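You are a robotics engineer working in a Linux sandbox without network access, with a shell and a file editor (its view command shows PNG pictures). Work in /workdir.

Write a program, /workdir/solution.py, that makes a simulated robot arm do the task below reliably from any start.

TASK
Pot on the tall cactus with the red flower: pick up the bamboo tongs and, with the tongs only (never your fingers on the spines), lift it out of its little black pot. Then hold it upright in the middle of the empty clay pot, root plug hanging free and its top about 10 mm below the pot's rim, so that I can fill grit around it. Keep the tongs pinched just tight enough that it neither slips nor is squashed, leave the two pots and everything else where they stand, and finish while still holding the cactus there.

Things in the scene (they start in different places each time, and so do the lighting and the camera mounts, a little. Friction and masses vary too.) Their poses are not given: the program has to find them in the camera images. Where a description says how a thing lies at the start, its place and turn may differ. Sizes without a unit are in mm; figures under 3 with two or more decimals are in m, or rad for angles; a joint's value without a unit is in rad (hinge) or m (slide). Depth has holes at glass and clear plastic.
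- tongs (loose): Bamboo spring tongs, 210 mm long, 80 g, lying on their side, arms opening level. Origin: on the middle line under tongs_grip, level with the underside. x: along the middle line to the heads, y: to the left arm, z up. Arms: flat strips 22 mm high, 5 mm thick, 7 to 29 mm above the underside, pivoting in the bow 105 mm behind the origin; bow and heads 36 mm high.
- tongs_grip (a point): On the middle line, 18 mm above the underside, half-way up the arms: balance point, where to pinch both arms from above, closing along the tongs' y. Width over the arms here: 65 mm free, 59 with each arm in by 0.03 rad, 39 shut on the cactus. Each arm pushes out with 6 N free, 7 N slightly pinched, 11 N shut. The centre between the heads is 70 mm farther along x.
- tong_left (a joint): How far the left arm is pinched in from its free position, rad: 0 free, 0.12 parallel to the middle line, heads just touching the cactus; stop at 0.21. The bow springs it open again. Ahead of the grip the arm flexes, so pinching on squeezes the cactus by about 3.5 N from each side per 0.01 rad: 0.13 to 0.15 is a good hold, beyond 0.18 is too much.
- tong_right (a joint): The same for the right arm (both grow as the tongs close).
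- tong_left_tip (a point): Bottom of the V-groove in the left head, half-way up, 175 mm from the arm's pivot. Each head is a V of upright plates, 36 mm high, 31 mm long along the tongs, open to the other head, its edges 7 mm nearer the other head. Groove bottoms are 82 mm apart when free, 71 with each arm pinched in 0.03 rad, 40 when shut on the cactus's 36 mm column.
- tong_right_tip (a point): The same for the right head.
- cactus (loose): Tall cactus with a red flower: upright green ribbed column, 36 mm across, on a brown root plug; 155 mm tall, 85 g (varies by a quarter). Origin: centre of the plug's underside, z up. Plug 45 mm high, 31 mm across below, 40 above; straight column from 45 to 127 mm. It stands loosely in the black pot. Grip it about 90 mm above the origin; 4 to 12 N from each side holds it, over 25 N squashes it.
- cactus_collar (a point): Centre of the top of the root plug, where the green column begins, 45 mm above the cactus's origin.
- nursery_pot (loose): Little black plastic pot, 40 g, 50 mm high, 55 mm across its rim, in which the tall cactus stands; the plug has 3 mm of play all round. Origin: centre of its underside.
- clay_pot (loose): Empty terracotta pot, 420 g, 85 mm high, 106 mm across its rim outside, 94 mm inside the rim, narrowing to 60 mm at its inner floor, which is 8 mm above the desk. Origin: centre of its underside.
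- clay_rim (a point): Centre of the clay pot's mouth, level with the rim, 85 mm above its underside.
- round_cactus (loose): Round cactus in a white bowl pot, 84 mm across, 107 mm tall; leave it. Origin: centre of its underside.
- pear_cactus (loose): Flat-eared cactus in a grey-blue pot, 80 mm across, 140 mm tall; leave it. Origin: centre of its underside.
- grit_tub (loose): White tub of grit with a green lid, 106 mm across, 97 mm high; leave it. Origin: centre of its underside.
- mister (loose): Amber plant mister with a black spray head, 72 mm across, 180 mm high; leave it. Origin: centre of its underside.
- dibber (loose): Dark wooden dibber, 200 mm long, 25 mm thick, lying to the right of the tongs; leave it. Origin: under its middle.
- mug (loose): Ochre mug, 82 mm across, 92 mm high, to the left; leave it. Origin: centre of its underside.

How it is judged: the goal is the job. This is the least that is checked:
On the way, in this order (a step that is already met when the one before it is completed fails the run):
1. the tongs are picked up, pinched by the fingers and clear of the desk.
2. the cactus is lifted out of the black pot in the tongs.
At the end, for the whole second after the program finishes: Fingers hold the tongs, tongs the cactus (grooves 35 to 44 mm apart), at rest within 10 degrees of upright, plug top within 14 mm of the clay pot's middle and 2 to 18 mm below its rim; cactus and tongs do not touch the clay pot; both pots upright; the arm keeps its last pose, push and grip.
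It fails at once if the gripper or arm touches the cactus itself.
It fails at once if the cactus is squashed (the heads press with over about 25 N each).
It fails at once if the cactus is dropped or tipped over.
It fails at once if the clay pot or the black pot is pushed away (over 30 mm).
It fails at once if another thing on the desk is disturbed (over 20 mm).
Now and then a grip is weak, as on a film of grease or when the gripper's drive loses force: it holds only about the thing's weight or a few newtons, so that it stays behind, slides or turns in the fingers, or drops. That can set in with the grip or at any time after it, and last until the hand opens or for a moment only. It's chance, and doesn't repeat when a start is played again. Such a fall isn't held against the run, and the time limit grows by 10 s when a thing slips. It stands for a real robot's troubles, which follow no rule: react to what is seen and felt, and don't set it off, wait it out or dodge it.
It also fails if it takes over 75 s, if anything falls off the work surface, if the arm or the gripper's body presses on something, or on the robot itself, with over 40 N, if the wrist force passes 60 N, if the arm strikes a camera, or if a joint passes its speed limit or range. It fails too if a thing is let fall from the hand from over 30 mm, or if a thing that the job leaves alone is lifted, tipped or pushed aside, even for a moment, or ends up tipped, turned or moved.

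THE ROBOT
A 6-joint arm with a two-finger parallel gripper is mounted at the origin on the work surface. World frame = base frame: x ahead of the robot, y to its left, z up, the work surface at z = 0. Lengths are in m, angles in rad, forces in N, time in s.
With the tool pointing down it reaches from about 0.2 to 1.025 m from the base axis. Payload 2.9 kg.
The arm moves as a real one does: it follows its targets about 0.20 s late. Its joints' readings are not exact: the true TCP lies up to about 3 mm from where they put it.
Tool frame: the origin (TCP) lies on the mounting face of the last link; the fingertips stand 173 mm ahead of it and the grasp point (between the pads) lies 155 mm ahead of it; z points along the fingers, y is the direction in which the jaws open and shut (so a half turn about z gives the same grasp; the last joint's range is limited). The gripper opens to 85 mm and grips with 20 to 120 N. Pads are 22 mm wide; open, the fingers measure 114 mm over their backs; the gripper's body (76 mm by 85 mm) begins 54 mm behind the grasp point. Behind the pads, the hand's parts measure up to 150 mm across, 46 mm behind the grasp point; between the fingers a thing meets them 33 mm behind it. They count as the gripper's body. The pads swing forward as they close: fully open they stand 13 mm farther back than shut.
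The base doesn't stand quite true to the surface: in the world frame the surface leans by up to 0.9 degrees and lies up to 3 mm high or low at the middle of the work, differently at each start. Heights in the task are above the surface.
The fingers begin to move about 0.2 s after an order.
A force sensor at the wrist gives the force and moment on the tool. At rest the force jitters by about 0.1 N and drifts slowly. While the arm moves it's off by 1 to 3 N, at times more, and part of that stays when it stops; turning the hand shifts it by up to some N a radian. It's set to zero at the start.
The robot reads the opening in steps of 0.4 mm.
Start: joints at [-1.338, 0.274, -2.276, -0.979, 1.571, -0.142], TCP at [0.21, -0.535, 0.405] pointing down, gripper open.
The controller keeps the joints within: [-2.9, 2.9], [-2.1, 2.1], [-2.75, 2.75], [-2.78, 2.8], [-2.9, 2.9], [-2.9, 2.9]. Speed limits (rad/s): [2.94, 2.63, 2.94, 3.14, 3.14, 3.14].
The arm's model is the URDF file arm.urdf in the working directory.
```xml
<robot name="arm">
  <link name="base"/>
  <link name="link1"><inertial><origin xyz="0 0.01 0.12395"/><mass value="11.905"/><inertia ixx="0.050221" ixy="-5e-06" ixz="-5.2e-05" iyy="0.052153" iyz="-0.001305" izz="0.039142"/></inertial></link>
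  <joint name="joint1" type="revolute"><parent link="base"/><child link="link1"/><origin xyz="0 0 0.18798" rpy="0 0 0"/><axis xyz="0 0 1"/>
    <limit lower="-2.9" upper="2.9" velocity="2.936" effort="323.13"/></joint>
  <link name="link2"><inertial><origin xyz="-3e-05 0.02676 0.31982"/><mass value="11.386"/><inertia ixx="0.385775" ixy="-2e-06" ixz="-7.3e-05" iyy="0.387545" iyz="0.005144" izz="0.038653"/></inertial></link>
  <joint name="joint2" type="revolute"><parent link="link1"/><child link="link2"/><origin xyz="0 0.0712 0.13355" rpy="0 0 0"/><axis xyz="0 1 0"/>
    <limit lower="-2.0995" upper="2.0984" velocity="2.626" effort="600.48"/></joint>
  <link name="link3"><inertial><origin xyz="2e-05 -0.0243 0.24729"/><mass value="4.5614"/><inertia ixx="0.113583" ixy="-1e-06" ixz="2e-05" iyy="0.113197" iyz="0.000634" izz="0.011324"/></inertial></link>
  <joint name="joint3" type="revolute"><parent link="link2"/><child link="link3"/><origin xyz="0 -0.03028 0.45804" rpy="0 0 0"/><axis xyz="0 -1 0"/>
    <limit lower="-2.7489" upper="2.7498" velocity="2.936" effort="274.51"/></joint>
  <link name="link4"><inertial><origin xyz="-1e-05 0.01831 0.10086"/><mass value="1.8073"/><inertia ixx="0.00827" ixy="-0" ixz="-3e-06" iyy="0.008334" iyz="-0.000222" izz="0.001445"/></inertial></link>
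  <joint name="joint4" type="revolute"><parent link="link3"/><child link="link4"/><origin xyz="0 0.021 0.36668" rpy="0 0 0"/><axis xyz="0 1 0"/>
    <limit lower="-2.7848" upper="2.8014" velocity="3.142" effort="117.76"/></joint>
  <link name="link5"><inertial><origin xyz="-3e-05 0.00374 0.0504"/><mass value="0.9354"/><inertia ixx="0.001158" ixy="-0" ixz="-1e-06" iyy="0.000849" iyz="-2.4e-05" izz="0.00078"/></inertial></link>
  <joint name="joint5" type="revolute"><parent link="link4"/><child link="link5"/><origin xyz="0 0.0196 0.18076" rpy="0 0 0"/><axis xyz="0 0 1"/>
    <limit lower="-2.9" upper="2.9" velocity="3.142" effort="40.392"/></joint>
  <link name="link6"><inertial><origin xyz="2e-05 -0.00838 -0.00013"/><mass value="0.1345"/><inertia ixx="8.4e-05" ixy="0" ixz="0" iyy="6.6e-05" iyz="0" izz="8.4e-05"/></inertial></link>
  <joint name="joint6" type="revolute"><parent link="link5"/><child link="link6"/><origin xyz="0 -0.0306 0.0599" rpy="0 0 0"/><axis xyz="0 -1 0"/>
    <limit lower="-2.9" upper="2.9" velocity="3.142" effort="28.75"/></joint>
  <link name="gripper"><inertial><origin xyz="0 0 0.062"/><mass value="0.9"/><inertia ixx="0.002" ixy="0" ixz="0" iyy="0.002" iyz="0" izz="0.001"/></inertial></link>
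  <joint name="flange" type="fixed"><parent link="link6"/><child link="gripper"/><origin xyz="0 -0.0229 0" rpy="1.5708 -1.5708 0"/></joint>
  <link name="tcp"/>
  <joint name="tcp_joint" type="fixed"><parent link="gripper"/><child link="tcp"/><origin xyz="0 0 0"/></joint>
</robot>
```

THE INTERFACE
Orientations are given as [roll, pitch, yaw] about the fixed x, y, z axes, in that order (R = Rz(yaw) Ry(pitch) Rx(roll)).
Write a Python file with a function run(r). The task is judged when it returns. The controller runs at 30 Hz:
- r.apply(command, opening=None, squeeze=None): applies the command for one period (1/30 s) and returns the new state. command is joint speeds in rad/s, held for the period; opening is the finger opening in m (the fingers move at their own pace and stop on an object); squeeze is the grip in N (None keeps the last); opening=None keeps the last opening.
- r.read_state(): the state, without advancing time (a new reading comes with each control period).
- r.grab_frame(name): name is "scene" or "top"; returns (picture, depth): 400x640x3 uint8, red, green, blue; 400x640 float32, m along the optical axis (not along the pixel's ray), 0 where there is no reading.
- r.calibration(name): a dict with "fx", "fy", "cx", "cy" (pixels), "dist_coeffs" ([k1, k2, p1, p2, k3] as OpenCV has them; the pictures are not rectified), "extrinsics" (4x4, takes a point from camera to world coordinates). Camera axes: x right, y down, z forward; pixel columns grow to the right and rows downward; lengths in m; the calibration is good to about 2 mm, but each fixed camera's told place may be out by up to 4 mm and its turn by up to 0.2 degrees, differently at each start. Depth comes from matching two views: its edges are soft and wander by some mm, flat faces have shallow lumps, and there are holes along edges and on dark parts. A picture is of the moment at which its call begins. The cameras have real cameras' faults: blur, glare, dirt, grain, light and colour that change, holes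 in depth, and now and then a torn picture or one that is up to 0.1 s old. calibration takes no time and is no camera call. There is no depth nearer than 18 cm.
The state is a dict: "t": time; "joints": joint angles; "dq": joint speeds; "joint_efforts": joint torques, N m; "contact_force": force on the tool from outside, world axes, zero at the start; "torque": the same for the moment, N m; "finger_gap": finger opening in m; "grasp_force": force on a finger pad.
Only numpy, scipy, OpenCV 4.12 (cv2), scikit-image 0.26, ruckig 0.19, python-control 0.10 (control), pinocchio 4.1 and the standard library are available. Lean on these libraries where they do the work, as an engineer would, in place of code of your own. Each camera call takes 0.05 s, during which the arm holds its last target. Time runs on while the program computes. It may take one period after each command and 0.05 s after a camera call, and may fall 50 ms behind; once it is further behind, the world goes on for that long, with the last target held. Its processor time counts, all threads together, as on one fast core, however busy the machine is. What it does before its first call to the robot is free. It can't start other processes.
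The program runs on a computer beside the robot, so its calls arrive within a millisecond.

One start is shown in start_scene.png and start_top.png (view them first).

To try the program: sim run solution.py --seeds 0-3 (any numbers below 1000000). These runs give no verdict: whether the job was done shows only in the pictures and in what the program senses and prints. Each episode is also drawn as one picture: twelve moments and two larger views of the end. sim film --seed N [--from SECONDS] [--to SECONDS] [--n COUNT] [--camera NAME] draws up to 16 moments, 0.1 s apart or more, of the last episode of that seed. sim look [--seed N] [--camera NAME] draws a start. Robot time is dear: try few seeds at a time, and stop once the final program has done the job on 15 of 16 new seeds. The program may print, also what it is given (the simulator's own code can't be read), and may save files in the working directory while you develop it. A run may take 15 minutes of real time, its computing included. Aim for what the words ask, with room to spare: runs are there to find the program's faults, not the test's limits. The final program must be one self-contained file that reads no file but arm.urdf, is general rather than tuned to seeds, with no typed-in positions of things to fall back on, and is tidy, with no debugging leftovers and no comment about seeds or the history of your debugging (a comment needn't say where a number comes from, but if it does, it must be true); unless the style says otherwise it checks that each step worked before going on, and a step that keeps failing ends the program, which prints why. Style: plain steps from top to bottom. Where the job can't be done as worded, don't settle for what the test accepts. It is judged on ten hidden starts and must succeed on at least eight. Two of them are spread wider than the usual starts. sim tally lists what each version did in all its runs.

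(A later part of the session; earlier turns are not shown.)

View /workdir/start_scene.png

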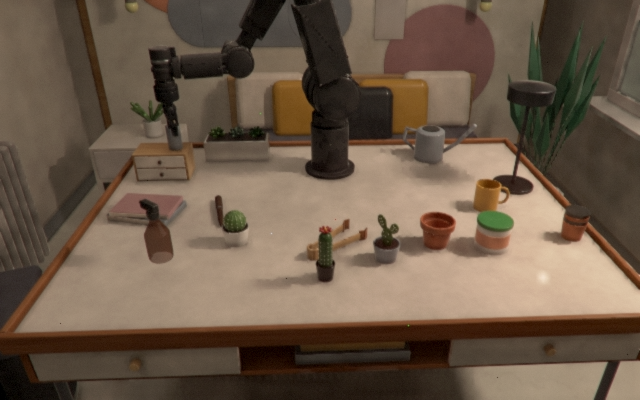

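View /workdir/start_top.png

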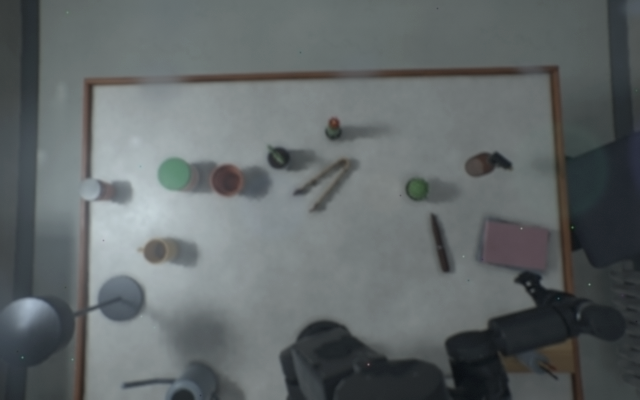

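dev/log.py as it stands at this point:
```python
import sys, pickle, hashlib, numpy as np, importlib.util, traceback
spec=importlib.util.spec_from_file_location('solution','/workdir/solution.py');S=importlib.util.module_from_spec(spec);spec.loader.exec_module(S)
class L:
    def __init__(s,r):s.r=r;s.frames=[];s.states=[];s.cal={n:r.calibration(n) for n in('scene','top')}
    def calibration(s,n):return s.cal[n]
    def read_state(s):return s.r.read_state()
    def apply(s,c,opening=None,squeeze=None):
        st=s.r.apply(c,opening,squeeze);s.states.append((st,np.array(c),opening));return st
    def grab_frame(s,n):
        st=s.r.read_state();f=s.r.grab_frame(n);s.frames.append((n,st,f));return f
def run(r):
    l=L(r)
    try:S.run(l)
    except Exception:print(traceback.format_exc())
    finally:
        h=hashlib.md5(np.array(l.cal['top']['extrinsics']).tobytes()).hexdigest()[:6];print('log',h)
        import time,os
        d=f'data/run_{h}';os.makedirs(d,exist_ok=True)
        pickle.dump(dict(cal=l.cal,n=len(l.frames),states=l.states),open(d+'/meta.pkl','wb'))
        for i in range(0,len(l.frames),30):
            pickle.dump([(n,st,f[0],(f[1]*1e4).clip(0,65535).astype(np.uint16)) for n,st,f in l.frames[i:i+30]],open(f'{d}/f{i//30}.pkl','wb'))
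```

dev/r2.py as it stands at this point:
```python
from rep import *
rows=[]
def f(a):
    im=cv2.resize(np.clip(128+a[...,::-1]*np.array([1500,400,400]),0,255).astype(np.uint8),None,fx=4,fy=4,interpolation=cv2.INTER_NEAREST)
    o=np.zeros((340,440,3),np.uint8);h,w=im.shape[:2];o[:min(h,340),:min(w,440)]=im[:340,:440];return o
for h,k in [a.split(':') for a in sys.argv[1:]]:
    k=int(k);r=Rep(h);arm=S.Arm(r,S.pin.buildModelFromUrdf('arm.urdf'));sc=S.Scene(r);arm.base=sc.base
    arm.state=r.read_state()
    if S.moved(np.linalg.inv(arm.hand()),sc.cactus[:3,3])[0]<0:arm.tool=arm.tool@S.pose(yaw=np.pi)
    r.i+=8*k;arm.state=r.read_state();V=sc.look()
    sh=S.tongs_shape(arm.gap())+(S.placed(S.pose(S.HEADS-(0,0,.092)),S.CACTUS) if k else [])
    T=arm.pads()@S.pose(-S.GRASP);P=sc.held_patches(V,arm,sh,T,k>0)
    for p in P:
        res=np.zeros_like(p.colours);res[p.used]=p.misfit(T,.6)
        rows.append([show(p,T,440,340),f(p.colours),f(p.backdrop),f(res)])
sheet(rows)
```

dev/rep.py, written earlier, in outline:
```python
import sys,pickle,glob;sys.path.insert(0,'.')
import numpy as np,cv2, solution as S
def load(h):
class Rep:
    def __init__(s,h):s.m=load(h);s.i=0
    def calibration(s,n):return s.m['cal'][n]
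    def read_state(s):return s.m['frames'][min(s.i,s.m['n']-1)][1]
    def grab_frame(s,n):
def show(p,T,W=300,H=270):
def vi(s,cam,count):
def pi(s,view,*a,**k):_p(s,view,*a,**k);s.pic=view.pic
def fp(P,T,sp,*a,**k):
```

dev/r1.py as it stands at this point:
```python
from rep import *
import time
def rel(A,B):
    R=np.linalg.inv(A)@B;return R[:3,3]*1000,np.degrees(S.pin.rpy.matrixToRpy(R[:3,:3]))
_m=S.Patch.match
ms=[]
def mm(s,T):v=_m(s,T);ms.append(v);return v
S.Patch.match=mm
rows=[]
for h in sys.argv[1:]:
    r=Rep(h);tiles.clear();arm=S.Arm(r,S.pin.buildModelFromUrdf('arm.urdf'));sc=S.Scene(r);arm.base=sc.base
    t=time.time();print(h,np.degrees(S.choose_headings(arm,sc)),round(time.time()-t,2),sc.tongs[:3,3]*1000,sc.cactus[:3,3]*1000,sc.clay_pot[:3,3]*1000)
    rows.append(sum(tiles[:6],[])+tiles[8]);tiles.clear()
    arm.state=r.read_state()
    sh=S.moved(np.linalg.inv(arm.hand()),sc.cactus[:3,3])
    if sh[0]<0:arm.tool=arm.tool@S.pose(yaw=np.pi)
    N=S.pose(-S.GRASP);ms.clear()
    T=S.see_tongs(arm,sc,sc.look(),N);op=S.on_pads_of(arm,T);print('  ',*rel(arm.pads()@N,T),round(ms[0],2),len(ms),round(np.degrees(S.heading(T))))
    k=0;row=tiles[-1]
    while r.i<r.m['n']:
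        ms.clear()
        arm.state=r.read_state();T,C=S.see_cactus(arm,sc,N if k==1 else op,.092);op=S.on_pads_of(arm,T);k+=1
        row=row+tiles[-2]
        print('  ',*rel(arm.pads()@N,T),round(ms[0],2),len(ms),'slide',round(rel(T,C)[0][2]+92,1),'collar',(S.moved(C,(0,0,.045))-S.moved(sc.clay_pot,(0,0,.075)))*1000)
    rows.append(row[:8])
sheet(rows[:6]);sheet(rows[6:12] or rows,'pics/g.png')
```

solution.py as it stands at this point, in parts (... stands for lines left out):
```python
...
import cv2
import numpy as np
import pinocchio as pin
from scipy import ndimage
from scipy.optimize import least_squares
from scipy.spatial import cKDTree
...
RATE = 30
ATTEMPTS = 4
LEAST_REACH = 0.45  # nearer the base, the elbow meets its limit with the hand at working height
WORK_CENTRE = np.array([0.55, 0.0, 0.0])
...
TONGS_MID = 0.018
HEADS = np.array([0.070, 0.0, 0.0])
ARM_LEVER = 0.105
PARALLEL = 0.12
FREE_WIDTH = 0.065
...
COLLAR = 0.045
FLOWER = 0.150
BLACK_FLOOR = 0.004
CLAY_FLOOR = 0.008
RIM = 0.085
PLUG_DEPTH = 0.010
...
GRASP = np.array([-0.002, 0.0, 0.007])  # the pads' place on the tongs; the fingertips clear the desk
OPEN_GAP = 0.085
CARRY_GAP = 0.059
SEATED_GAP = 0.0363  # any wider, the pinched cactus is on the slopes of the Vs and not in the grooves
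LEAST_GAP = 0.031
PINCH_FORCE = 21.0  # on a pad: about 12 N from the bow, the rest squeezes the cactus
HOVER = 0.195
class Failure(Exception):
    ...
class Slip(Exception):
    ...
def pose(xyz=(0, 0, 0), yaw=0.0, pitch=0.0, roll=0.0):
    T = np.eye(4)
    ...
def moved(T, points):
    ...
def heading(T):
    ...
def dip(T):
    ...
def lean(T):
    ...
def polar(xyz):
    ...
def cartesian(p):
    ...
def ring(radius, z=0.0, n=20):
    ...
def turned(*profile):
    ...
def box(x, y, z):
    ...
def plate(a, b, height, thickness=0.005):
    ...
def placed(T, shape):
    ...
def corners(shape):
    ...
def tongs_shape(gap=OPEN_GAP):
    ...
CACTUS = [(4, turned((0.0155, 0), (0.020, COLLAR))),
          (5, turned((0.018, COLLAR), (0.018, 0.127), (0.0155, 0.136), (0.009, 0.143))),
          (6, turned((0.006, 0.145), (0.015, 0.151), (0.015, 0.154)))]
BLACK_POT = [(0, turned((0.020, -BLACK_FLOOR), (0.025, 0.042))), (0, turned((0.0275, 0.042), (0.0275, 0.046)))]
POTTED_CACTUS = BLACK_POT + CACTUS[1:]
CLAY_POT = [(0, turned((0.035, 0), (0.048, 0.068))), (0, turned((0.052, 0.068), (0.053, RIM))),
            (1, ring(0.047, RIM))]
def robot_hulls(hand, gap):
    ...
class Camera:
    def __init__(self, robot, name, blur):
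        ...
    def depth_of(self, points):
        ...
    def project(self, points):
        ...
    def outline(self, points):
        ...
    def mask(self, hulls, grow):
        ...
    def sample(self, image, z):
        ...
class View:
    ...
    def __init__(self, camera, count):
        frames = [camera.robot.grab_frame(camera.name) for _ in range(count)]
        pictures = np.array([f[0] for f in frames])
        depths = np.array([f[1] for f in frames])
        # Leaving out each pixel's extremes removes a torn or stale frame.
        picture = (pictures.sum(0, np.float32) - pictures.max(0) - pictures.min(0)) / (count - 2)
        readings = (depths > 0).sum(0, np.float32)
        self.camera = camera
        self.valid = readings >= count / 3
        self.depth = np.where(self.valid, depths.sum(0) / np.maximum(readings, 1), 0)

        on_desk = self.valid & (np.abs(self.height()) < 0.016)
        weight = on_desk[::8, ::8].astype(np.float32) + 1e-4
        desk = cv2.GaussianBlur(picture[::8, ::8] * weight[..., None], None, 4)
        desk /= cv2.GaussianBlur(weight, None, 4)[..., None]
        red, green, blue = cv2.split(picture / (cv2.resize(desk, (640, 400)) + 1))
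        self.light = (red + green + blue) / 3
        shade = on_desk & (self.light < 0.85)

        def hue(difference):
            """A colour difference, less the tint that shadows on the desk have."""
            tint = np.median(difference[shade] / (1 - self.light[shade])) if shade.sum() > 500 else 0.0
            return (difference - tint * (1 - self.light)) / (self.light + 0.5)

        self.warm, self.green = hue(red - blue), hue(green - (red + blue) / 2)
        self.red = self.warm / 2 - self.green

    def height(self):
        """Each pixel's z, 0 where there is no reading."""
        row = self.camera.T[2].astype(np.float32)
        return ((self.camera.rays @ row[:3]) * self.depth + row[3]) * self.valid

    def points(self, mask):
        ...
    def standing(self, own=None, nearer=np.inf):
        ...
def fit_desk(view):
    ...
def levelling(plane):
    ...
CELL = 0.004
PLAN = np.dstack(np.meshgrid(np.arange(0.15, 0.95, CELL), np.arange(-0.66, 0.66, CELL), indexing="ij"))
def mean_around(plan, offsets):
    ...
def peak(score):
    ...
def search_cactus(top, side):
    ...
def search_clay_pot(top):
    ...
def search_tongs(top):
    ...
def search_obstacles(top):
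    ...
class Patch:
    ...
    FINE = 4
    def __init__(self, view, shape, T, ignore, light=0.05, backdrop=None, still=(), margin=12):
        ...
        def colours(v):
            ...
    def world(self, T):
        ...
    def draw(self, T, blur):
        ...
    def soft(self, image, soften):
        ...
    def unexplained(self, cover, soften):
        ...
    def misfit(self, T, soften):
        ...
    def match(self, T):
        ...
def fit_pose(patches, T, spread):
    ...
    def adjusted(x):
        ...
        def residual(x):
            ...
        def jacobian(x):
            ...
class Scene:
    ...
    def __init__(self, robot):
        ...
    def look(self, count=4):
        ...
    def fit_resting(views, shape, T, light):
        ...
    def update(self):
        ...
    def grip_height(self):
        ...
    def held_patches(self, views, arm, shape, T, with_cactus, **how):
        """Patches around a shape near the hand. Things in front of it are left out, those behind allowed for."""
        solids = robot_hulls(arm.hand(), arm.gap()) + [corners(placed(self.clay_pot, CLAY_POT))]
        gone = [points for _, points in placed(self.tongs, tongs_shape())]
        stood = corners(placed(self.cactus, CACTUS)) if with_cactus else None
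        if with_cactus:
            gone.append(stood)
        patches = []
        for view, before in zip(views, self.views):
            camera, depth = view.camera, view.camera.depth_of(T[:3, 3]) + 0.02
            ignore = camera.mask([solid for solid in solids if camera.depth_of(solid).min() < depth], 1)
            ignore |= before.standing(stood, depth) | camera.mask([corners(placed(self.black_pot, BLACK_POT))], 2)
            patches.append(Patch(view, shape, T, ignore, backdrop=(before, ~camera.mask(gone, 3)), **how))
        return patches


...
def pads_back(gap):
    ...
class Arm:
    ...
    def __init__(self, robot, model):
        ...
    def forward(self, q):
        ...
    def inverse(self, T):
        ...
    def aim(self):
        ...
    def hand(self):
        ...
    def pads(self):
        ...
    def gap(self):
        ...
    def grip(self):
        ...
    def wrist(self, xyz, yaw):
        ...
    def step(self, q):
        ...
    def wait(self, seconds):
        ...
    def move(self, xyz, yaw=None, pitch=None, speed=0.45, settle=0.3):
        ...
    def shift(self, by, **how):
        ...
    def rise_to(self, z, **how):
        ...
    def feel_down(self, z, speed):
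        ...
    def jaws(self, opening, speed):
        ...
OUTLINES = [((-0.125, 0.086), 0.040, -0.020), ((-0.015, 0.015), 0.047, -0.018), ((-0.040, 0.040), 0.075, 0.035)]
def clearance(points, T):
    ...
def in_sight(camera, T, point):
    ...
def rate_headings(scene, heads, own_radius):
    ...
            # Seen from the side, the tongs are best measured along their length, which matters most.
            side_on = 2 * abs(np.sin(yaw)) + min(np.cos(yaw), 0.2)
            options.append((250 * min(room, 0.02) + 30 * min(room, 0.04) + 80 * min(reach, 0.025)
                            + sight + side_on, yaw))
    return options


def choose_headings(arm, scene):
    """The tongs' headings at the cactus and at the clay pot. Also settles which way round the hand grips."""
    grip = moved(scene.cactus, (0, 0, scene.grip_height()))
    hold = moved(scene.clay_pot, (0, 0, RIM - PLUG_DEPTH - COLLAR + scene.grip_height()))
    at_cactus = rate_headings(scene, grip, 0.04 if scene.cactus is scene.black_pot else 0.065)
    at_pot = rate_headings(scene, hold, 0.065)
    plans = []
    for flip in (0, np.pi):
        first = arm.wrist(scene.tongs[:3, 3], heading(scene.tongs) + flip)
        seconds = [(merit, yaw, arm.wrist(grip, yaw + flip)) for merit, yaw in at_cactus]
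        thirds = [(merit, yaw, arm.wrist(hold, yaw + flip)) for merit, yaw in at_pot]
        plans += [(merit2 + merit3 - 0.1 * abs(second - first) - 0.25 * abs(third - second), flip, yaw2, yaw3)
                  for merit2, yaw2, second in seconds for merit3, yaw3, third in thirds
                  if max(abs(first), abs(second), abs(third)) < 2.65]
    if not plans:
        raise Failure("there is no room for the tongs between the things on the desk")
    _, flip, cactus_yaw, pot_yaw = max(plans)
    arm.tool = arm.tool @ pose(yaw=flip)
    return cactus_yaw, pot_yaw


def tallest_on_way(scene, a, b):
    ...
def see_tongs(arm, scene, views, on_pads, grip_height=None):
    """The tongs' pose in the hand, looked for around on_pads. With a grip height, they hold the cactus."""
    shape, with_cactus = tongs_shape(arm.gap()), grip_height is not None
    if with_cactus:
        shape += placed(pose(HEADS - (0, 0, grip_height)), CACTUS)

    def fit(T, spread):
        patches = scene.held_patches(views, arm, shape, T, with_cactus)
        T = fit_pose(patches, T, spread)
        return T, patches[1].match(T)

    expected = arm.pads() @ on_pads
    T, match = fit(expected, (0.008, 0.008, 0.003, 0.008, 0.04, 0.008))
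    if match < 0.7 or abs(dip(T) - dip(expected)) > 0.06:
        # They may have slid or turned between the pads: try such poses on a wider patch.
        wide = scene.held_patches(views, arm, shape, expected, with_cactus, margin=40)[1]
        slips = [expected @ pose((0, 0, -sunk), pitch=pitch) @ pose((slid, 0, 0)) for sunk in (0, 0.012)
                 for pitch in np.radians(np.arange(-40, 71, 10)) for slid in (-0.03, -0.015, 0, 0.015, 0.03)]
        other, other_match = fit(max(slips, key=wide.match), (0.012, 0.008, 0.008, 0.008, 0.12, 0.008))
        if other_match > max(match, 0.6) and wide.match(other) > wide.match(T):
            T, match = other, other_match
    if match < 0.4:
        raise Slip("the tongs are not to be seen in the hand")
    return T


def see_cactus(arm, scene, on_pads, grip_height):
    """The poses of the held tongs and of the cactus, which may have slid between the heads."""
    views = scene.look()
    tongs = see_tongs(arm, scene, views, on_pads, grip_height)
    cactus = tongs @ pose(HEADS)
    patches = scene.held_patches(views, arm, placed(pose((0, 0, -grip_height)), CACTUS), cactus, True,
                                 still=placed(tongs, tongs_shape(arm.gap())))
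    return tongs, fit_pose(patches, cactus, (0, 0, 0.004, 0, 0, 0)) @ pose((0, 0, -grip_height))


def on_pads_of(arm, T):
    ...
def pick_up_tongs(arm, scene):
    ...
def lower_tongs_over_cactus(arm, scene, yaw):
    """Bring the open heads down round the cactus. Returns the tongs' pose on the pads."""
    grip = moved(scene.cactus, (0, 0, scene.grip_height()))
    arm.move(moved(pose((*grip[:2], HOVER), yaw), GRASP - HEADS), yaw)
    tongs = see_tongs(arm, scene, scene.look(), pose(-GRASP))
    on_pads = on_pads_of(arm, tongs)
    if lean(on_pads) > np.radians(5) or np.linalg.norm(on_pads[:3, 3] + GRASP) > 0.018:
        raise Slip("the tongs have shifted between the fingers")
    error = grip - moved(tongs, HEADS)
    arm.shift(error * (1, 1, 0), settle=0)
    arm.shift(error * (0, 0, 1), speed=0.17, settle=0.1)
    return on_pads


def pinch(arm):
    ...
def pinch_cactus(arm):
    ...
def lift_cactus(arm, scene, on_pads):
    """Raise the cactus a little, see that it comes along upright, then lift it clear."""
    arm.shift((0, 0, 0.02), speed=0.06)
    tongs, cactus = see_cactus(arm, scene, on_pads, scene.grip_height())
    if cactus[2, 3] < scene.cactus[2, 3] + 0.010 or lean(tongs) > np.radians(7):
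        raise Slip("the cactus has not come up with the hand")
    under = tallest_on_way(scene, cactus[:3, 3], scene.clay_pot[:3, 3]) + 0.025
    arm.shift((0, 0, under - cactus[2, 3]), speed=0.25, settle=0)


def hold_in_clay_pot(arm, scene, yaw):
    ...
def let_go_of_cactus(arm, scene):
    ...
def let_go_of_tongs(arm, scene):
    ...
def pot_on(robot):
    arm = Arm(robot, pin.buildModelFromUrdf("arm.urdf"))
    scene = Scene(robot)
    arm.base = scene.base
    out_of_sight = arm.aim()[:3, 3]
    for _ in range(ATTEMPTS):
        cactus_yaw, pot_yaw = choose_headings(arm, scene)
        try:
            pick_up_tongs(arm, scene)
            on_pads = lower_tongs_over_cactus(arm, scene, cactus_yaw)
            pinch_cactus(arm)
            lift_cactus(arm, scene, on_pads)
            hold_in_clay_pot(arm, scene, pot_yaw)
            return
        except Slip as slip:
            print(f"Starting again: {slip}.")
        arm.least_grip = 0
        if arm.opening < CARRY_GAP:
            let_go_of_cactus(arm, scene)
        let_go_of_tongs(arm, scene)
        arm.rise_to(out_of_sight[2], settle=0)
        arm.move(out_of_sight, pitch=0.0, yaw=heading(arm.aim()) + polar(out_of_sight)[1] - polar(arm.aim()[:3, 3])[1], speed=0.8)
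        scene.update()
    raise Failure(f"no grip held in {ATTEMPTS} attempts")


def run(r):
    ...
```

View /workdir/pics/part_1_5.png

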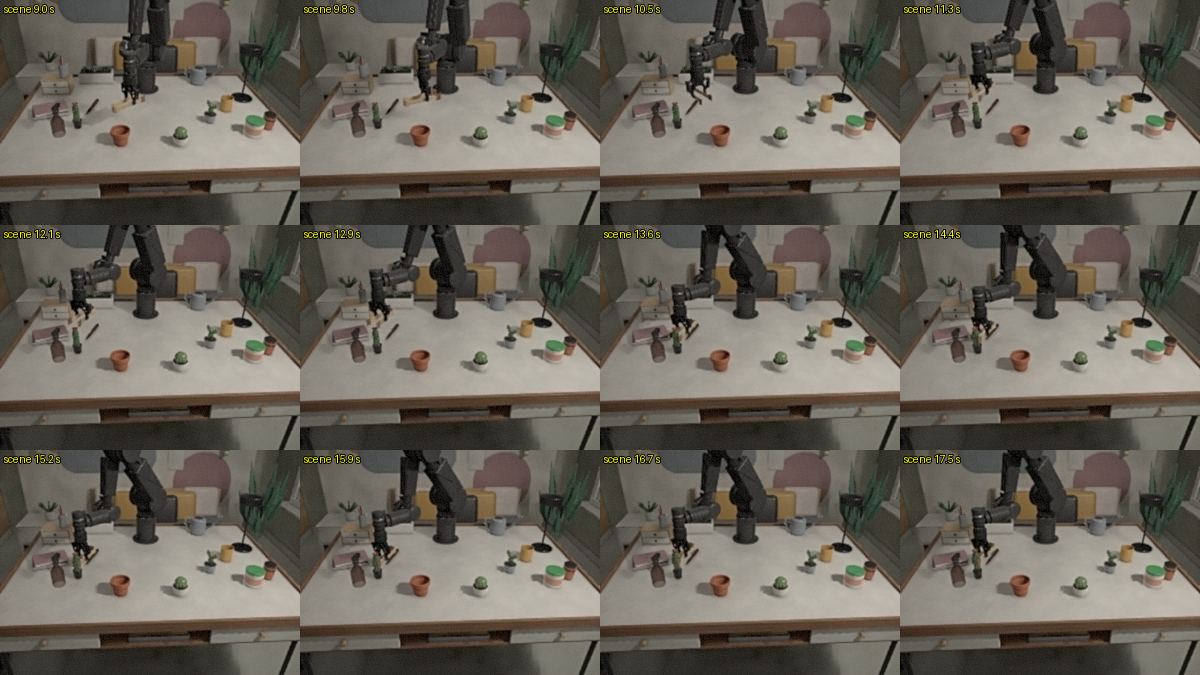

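```bash
cd /workdir; sed -i 's/(0.008, 0.008, 0.003, 0.008, 0.04, 0.008)/(0.008, 0.008, 0.003, 0.04, 0.04, 0.008)/; s/(0.012, 0.008, 0.008, 0.008, 0.12, 0.008)/(0.012, 0.008, 0.008, 0.04, 0.12, 0.008)/' solution.py
sed -i 's/sc.tongs\[:3,3\]\*1000,/sc.tongs[:3,3]*1000,round(np.degrees(S.heading(sc.tongs)),1),/' dev/r1.py
OMP_NUM_THREADS=1 python3 dev/r1.py 55f0a3 fe97d6 e71225 54077f a6e580 b6dc4e
cat >> dev/log.py <<'E'
np.set_printoptions(precision=1,suppress=True)
ms=[]
def rel(A,B):
    R=np.linalg.inv(A)@B;return R[:3,3]*1000,np.degrees(S.pin.rpy.matrixToRpy(R[:3,:3]))
def wrap(o,n,after):
    f=getattr(o,n)
    def g(*a,**k):
        v=f(*a,**k);after(v,*a);return v
    setattr(o,n,g)
wrap(S.Patch,'match',lambda v,*a:ms.append(v))
def st(v,arm,*a):
    print(' tongs t=%.1f'%arm.state['t'],*rel(arm.pads()@S.pose(-S.GRASP),v),'m%.2f/%d'%(ms[0],len(ms)),'F%.1f g%.1f'%(arm.grip(),arm.gap()*1000));ms.clear()
wrap(S,'see_tongs',st)
wrap(S,'see_cactus',lambda v,arm,sc,*a:print('   grip h %.1f'%-rel(*v)[0][2],'collar',(S.moved(v[1],(0,0,.045))-S.moved(sc.clay_pot,(0,0,.075)))*1000))
wrap(S,'pinch',lambda v,arm:print(' pinch t=%.1f %.1f %.1f'%(arm.state['t'],v*1000,arm.grip())))
wrap(S,'choose_headings',lambda v,arm,sc:print(' plan',np.degrees(v),'T',sc.tongs[:2,3]*1000,round(np.degrees(S.heading(sc.tongs))),'C',sc.cactus[:3,3]*1000,'P',sc.clay_pot[:2,3]*1000))
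wrap(S.Arm,'feel_down',lambda v,arm,*a:v is None or print(' touch',round(v*1000),'z %.1f'%(arm.hand()[2,3]*1000),'t=%.1f'%arm.state['t']))
E
```

```text
55f0a3 [-84.  78.] 0.14 [ 526.4 -112.1   18. ] 132.1 [ 513.8 -423.2    4. ] [ 673.5 -169.2    0. ]
   [-0.3 -0.4  1.5] [-0.2 -0.2  5.7] 0.95 1 -24
   [-5.4 -3.3 -1.4] [-0.2  0.4  8.1] 0.92 1 slide 1.0 collar [-156.8 -249.7   -7.1]
   [-4.6  3.6 -3. ] [ 0.1 -0.1  7.5] 0.82 1 slide 0.5 collar [-11.5  -0.1 173.9]
   [-6.1  1.8 -0.7] [-0.   0.5  7.4] 0.88 1 slide 0.1 collar [ 3.6 -5.8 -2.2]
fe97d6 [78. 78.] 0.15 [492.1  18.3  18. ] 137.8 [593.  394.8   4. ] [ 608.9 -135.7    0. ]
   [ 2.  -0.2 -1.2] [-0.1 -0.1 -0. ] 0.94 1 50
   [ 0.4 -0.9 -0.2] [-0.3 -0.7 -0.9] 0.9 1 slide 0.0 collar [-16.6 528.9  -5.8]
   [-0.6  1.1 -0.8] [-0.1 -0.1  0.8] 0.95 1 slide 0.4 collar [ -1.6  -2.5 117.8]
   [-0.8  2.5 -1.7] [-0.1 -0.1  0.8] 0.96 1 slide -0.2 collar [ 5.9 -2.   0.6]
e71225 [66. 78.] 0.16 [ 590.1 -108.1   18. ] 127.4 [650.9 223.4   4. ] [461.9 433.5   0. ]
   [-2.   3.3 -2.5] [ 0.  -0.3  1.6] 0.8 1 77
   [-4.4  4.8 -1.9] [-0.   1.5  1.6] 0.9 1 slide 0.0 collar [ 184.  -211.1  -10.4]
   [-0.4 -0.6  0.4] [-0.   1.3 -0.8] 0.96 1 slide 0.3 collar [-2.8 -3.7 78.9]
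   [-0.3 -1.2 -0. ] [-0.1  0.9 -0.7] 0.98 1 slide -0.4 collar [ 0.6 12.6 -1.7]
54077f [-78. -84.] 0.15 [547.5  26.7  18. ] 128.7 [ 573.  -230.7    4. ] [395.2 291.3   0. ]
   [-2.4  0.4 -0.1] [-0.1 -0.3 -0. ] 0.9 1 -70
   [-3.8 -1.2 -1.2] [-0.1  1.5 -1.2] 0.95 1 slide -0.0 collar [ 171.4 -520.2   -9.3]
   [0.6 2.  1.4] [ 0.2  0.8 -0.6] 0.97 1 slide 0.0 collar [ 1.4 -2.5 80.2]
   [-1.   1.3  1.7] [ 0.2  0.9 -0.5] 0.97 1 slide 0.4 collar [-2.7  9.9 -0.1]
a6e580 [-78. -78.] 0.16 [521.9   5.7  18. ] 141.7 [ 551.2 -211.3    4. ] [601.1 255.6   0. ]
   [3.6 0.6 0.9] [-0.3  0.4 -0.4] 0.96 1 -45
   [3.8 1.9 2.2] [-0.3  0.9  0.2] 0.95 1 slide 0.1 collar [ -47.2 -467.6   -4.4]
   [ 8.1  0.6 -0.1] [ 0.1  0.3 -0.2] 0.96 1 slide -0.7 collar [  1.2  -5.9 115.4]
   [ 8.7 -0.4 -1. ] [-0.   0.5  1.4] 0.94 1 slide -0.3 collar [6.2 2.6 0.5]
b6dc4e [78. 72.] 0.13 [589.4 -88.1  18. ] 137.4 [483.3 431.8   4. ] [714.6 -31.8   0. ]
   [-2.3  0.5 -0.9] [-0.2  0.6  0.9] 0.97 1 76
   [-3.8 -0.4 -0.1] [-0.4  0.2 -0.7] 0.94 1 slide 0.1 collar [-230.6  460.5   -4.9]
   [-4.6  1.1 -0.8] [0.4 1.1 0.7] 0.94 1 slide -0.3 collar [ -3.   -2.5 101.6]
   [-4.4  1.2 -0.7] [ 0.3  0.8 -0.1] 0.95 1 slide -0.0 collar [12.1 -5.   0.8]
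```

```bash
cd /workdir; python3 - <<'E'
s=open('solution.py').read()
s=s.replace('''    if lean(on_pads) > np.radians(5) or np.linalg.norm(on_pads[:3, 3] + GRASP) > 0.018:
''','''    if max(lean(on_pads), abs(heading(on_pads))) > np.radians(4.5) or np.linalg.norm(on_pads[:3, 3] + GRASP) > 0.018:
''')
open('solution.py','w').write(s)
E
sim run dev/log.py --seeds 8-15 | grep -v "printed:"
```

```text
seed 8: stopped at 75.00 s: out of time (75.0 s, 3.07 s of it while the program computed)
  peaks (forces smoothed over 0.04 s; joint_speed as a share of its limit): {'wrist_N': 6.94, 'joint_speed': 0.68}
     plan [-72.  78.] T [508.6 -64.6] 99 C [378.1 276.2   4. ] P [655.6 -48.9]
     tongs t=10.8 [15.   1.2  2.2] [-0.   0.2  2.2] m0.93/1 F6.9 g59.0
     pinch t=15.1 37.3 22.3
     pinch t=17.7 37.3 22.7
     pinch t=20.3 37.3 22.6
     pinch t=22.8 37.3 22.7
     pinch t=24.6 41.0 30.8
    Starting again: the cactus does not seat in the grooves.
     plan [-126.   78.] T [508.3 -63.8] 101 C [376.4 279.4   4. ] P [655.6 -48.9]
     tongs t=46.3 [11.8  2.1  0.1] [ 0.  -0.7  2.1] m0.96/1 F6.8 g59.0
     pinch t=51.0 36.5 22.4
     pinch t=53.7 36.5 22.5
     pinch t=56.4 36.5 22.5
     pinch t=59.1 36.5 22.5
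     pinch t=60.9 41.0 29.2
    Starting again: the cactus does not seat in the grooves.
     plan [-126.   78.] T [507.9 -62. ] 100 C [377.4 282.5   4. ] P [655.6 -48.9]
    log fdd5cd
seed 9: ran (24.71 s, 3.31 s of it while the program computed)
  peaks (forces smoothed over 0.04 s; joint_speed as a share of its limit): {'wrist_N': 6.99, 'joint_speed': 0.63}
     plan [78. 66.] T [521.5 110.8] 153 C [636.2 171.8   4. ] P [ 641.1 -208. ]
     tongs t=10.0 [ 2.9 -2.6 -3.5] [-0.  -2.9 -0.4] m0.69/122 F6.6 g59.0
     pinch t=15.3 35.8 22.4
     tongs t=16.3 [ 0.5 -2.  -0.5] [-0.1 -0.1 -0.1] m0.86/1 F22.3 g35.8
       grip h 91.5 collar [ -4.6 375.4  -8.1]
     tongs t=19.7 [ 1.8 -3.8 -0.5] [-0.2  0.1  0.4] m0.91/1 F22.3 g35.8
       grip h 91.6 collar [ 4.6  1.5 80.4]
     tongs t=22.1 [ 3.4 -4.  -1.3] [-0.3 -0.1 -0.2] m0.94/1 F22.3 g35.8
       grip h 91.6 collar [ 1.7 -0.7  0.7]
    Holding the cactus in the clay pot.
    log ddfa03
seed 10: ran (26.72 s, 2.85 s of it while the program computed)
  peaks (forces smoothed over 0.04 s; joint_speed as a share of its limit): {'wrist_N': 6.86, 'joint_speed': 0.49}
     plan [78. 78.] T [490.9  75. ] 107 C [ 628.5 -147.8    4. ] P [570.9 287.9]
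     tongs t=10.3 [-0.8 -1.1 -3.2] [ 0.2 -0.4 -0.8] m0.94/1 F6.5 g59.0
     pinch t=14.7 35.4 22.0
     tongs t=15.6 [-1.3  0.1 -3.3] [ 0.3  1.  -1.1] m0.94/1 F21.8 g35.4
       grip h 92.5 collar [  56.3 -438.6   -8.7]
     tongs t=19.4 [-2.9 -3.9 -1.7] [ 0.   0.9 -2.3] m0.94/1 F21.8 g35.4
       grip h 92.1 collar [  6.8  -6.1 105.4]
     tongs t=22.1 [-3.5 -0.6 -3.3] [ 0.1  1.3 -2.1] m0.95/1 F21.8 g35.4
       grip h 92.0 collar [-3.9  1.1 -1.2]
     tongs t=24.1 [-3.7 -0.2 -2.6] [ 0.1  1.4 -0.6] m0.95/1 F21.8 g35.4
       grip h 92.4 collar [-3.4  0.2 -2.7]
    Holding the cactus in the clay pot.
    log 2e1cc7
seed 11: ran (23.08 s, 2.38 s of it while the program computed)
  peaks (forces smoothed over 0.04 s; joint_speed as a share of its limit): {'wrist_N': 4.33, 'joint_speed': 0.56}
     plan [96. 72.] T [ 458.6 -109.3] 132 C [432.7 256.5   4. ] P [567.9  35.1]
     tongs t=9.9 [-7.   5.3  1.8] [-0.3 -0.6  1.6] m0.95/1 F6.5 g59.0
     pinch t=14.4 35.4 21.9
     tongs t=15.3 [-9.8  5.7  1.6] [-0.4  0.6  1.9] m0.95/1 F21.7 g35.4
       grip h 92.0 collar [-134.1  218.8   -6.2]
     tongs t=18.1 [-11.8   4.    0.2] [-0.   0.1  1. ] m0.95/1 F21.7 g35.4
       grip h 90.8 collar [-8.6 -8.1 81. ]
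     tongs t=20.6 [-11.7   4.3   0.9] [-0.1  1.  -0. ] m0.93/1 F21.7 g35.4
       grip h 90.7 collar [ 2.  -2.6  0.7]
    Holding the cactus in the clay pot.
    log d1c2d4
seed 12: ran (26.87 s, 5.37 s of it while the program computed)
  peaks (forces smoothed over 0.04 s; joint_speed as a share of its limit): {'wrist_N': 2.7, 'joint_speed': 0.67}
     plan [66. 78.] T [579.9  72.2] 143 C [552.1 411.    4. ] P [601.1 263.3]
     tongs t=10.2 [-3.   3.1 -3.4] [-0.  -1.1 -0.3] m0.55/122 F6.4 g59.0
     pinch t=15.8 35.1 22.1
     tongs t=16.7 [-6.5  3.8 -6. ] [-0.2  0.2  0.4] m0.44/122 F21.9 g35.1
       grip h 90.7 collar [-51.4 145.  -10.8]
     tongs t=20.5 [-8.5  3.8 -3.8] [0.1 0.1 0.1] m0.86/1 F21.9 g35.1
       grip h 91.2 collar [-5.3 -5.7 97.9]
     tongs t=23.4 [-7.8  3.7 -5.5] [ 0.1  0.2 -0.1] m0.69/122 F21.9 g35.1
       grip h 91.9 collar [ 0.9 -0.5 -0.8]
    Holding the cactus in the clay pot.
    log 467be4
seed 13: stopped at 75.00 s: out of time (75.0 s, 6.02 s of it while the program computed)
  peaks (forces smoothed over 0.04 s; joint_speed as a share of its limit): {'wrist_N': 6.47, 'joint_speed': 0.66}
     plan [72. 78.] T [ 607.7 -111.1] 159 C [633.6  46.4   4. ] P [720.5 -44.1]
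     tongs t=10.3 [ 5.1 -5.3 -4.6] [ 0.  -6.4 -0. ] m0.66/124 F6.7 g59.0
    Starting again: the tongs have shifted between the fingers.
     plan [72. 78.] T [ 610.9 -106.7] 158 C [633.9  46.3   4. ] P [720.5 -44.1]
     tongs t=30.3 [ 7.1 -4.5 -3.5] [ 0.  -5.9 -0.6] m0.64/124 F6.7 g59.0
    Starting again: the tongs have shifted between the fingers.
     plan [72. 78.] T [ 608.5 -105.8] 158 C [633.7  46.4   4. ] P [720.5 -44.1]
     tongs t=50.0 [ 6.8 -6.  -3.3] [ 0.  -5.8 -0.4] m0.67/124 F6.7 g59.0
    Starting again: the tongs have shifted between the fingers.
     plan [-78.  78.] T [ 609.6 -105.9] 158 C [633.8  46.4   4. ] P [720.5 -44.1]
     tongs t=69.5 [5.8 6.4 2. ] [ 0.2 -0.7 -0.3] m0.93/1 F6.7 g59.0
     pinch t=74.0 36.2 22.9
    log 529a3b
seed 14: ran (25.33 s, 2.33 s of it while the program computed)
  peaks (forces smoothed over 0.04 s; joint_speed as a share of its limit): {'wrist_N': 3.17, 'joint_speed': 0.52}
     plan [ 78. -84.] T [594.   68.3] 101 C [ 653.3 -109.4    4. ] P [375.7 301. ]
     tongs t=9.9 [-3.3  4.5  0.4] [-0.1 -1.3 -0.3] m0.79/1 F6.6 g59.0
     pinch t=14.5 35.4 22.2
     tongs t=15.4 [-4.1  3.5  0.5] [-0.1 -0.4 -0.6] m0.88/1 F22.0 g35.4
       grip h 92.0 collar [ 279.4 -412.5   -7.5]
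     tongs t=20.1 [-6.3 -1.6  3.1] [ 0.   0.6 -1.5] m0.94/1 F22.0 g35.4
       grip h 91.1 collar [ -3.2   6.3 104.1]
     tongs t=23.0 [-7.4 -3.1 -0.5] [-0.   0.2 -1.7] m0.97/1 F22.0 g35.4
       grip h 91.0 collar [-2.   1.2 -2.2]
    Holding the cactus in the clay pot.
    log b4d02f
seed 15: ran (25.87 s, 2.98 s of it while the program computed)
  peaks (forces smoothed over 0.04 s; joint_speed as a share of its limit): {'wrist_N': 4.51, 'joint_speed': 0.46}
     plan [78. 78.] T [546.7 208.4] 150 C [ 590.3 -212.8    4. ] P [657.3 274.7]
     tongs t=11.2 [-11.1   2.2   0.4] [ 0.  -0.4 -1.7] m0.55/122 F6.5 g59.0
     pinch t=16.4 36.2 21.5
     tongs t=17.4 [-4.7 -0.8  2.7] [-0.1  0.5 -2.1] m0.88/1 F21.4 g36.2
       grip h 91.6 collar [ -61.9 -483.3   -4.4]
     tongs t=21.1 [-5.1  5.3 -1.2] [-0.1  1.2 -0. ] m0.85/1 F21.4 g36.2
       grip h 90.6 collar [-5.6 -5.7 76.4]
     tongs t=23.6 [-4.8  6.6 -3.1] [-0.2  1.3 -0.5] m0.80/1 F21.4 g36.2
       grip h 90.4 collar [-0.4  1.3 -0.8]
    Holding the cactus in the clay pot.
    log 75d487
seed 8 drawn, picture: /workdir/pics/film_22_8.png
seed 9 drawn, picture: /workdir/pics/film_22_9.png
seed 10 drawn, picture: /workdir/pics/film_22_10.png
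seed 11 drawn, picture: /workdir/pics/film_22_11.png
seed 12 drawn, picture: /workdir/pics/film_22_12.png
seed 13 drawn, picture: /workdir/pics/film_22_13.png
seed 14 drawn, picture: /workdir/pics/film_22_14.png
seed 15 drawn, picture: /workdir/pics/film_22_15.png
8 run
```

```bash
cd /workdir; sed -i 's/for p in P:/for p in P[int(len(sys.argv)>3):]:/' dev/r2.py; python3 dev/r2.py 529a3b:0 ddfa03:0 467be4:0 467be4:1 75d487:0
```

View /workdir/pics/f.png

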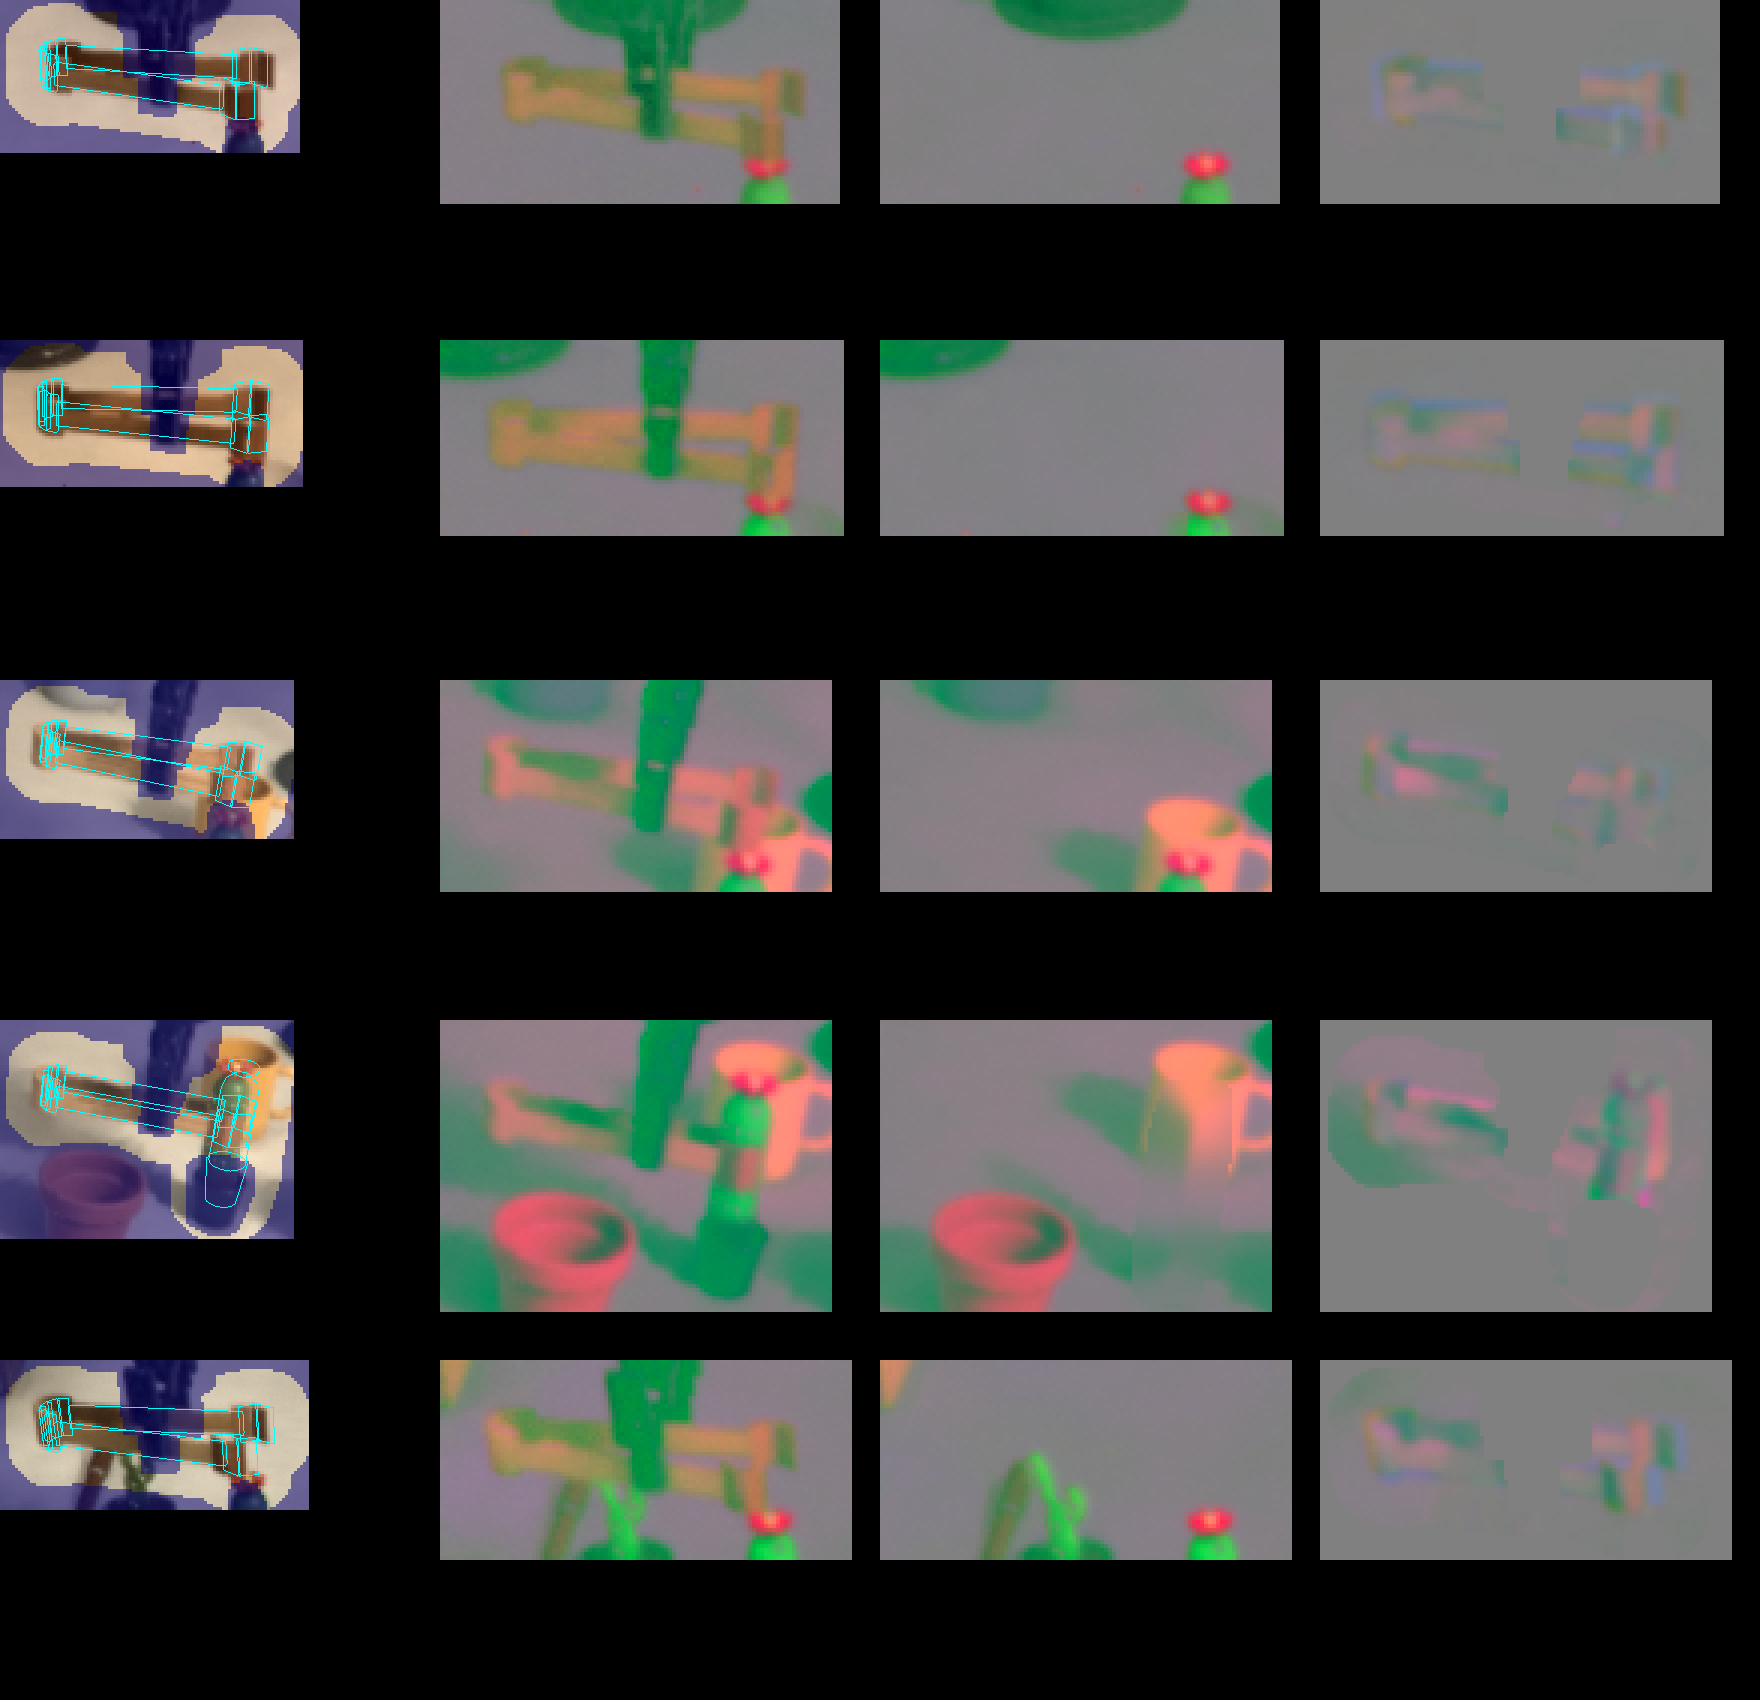

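```bash
cd /workdir; python3 - <<'E'
s=open('solution.py').read()
a=s.index("        shade = on_desk");b=s.index("    def height(self")
s=s[:a]+'''        self.warm = (red - blue) / (self.light + SOFT)
        self.green = (green - (red + blue) / 2) / (self.light + SOFT)
        self.red = (red - green) / (self.light + SOFT)

'''+s[b:]
s=s.replace("RATE = 30\n","RATE = 30\nSOFT = 0.5\nHL = (0.05, 0.05)\nSAT = 0\n")
s=s.replace("for view, before in zip(views, self.views):","for view, before, light in zip(views, self.views, HL):").replace("Patch(view, shape, T, ignore, backdrop=","Patch(view, shape, T, ignore, light, backdrop=")
open('solution.py','w').write(s)
E
cat > dev/bench.py <<'E'
import os;os.environ['OMP_NUM_THREADS']='1'
from rep import *
from multiprocessing import Pool
S.fit_pose=__import__('rep')._f
def rel(A,B):
    R=np.linalg.inv(A)@B;return np.r_[R[:3,3]*1000,np.degrees(S.pin.rpy.matrixToRpy(R[:3,:3]))]
ms=[];_m=S.Patch.match
def mm(s,T):v=_m(s,T);ms.append(v);return v
S.Patch.match=mm
ap=[];_fr=S.Scene.fit_resting
def fr(*a):v=_fr(*a);ap.append(v);return v
S.Scene.fit_resting=staticmethod(fr)
def one(a):
    h,cfg=a
    for k,v in cfg.items():setattr(S,k,v)
    ap.clear();r=Rep(h);arm=S.Arm(r,S.pin.buildModelFromUrdf('arm.urdf'));sc=S.Scene(r);arm.base=sc.base
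    d=np.array([(ap[i]-ap[i+1])[:2,3]*1000 for i in(0,2,4)]);d=(d-np.median(d,0))*(.5,1)
    dy=np.degrees(S.heading(ap[4])-S.heading(ap[5]))
    arm.state=r.read_state()
    if S.moved(np.linalg.inv(arm.hand()),sc.cactus[:3,3])[0]<0:arm.tool=arm.tool@S.pose(yaw=np.pi)
    N=S.pose(-S.GRASP);out=[]
    for k in range(4):
        if r.i>=r.m['n'] or r.m['frames'][r.i+4][0]!='scene':break
        arm.state=r.read_state();ms.clear()
        if k and arm.gap()>.05:break
        try:T=S.see_tongs(arm,sc,sc.look(),N,.092 if k else None)
        except S.Slip:T=arm.pads()@N@S.pose((.05,0,0))
        out.append(np.r_[rel(arm.pads()@N,T),rel(arm.pads()@N@S.pose(S.HEADS),T@S.pose(S.HEADS))[:3],ms[0]])
    return h,d,dy,np.array(out)
if __name__=='__main__':
  hs=[p[9:] for p in sorted(glob.glob('data/run_*'))]
  for cfg in eval(sys.argv[1]):
    with Pool(4) as p:R=p.map(one,[(h,cfg) for h in hs])
    A=np.vstack([o for h,_,_,o in R if h!='55f0a3']);D=np.array([o[i+1,6:9]-o[i,6:9] for *_,o in R for i in(0,2) if len(o)>i+1])
    rms=lambda a:np.sqrt((a**2).mean(0))
    np.set_printoptions(precision=2,linewidth=200)
    print(cfg,'\n  apart',rms(np.vstack([r[1] for r in R])),'yaw',rms(np.array([r[2] for r in R])).round(2),'| pitch,yaw sd',A[:,4:6].std(0),'max',abs(A[:,4:6]).max(0),'heads diff',rms(D),abs(D).max(0),'match',A[:,-1].mean().round(2),A[:,-1].min().round(2))
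    if len(sys.argv)>2:
        np.set_printoptions(precision=1)
        for h,d,dy,o in R:print(h,d.ravel(),round(dy,1));print(o*([1]*9+[100]))
E
python3 dev/bench.py "[{},{'SOFT':.2},{'HL':(.05,.15)},{'HL':(.15,.3)},{'SOFT':.2,'HL':(.1,.15)}]"
```

```text
{} 
  apart [1.25 2.52] yaw 0.48 | pitch,yaw sd [0.64 1.29] max [1.94 3.96] heads diff [1.51 1.85 1.81] [4.21 4.37 3.09] match 0.97 0.91
{'SOFT': 0.2} 
  apart [1.49 2.75] yaw 0.5 | pitch,yaw sd [0.68 1.28] max [2.31 4.13] heads diff [1.36 2.2  1.6 ] [3.16 7.56 3.78] match 0.97 0.93
{'HL': (0.05, 0.15)} 
  apart [1.25 2.52] yaw 0.48 | pitch,yaw sd [0.57 1.21] max [1.96 3.93] heads diff [1.36 1.76 1.67] [2.87 3.37 3.37] match 0.97 0.88
{'HL': (0.15, 0.3)} 
  apart [1.25 2.52] yaw 0.48 | pitch,yaw sd [0.55 1.25] max [1.57 4.02] heads diff [1.58 1.84 1.56] [4.44 3.12 2.72] match 0.96 0.8
{'SOFT': 0.2, 'HL': (0.1, 0.15)} 
  apart [1.49 2.75] yaw 0.5 | pitch,yaw sd [0.6  1.28] max [1.84 3.95] heads diff [1.45 2.   1.73] [3.7  4.93 3.65] match 0.97 0.93
```

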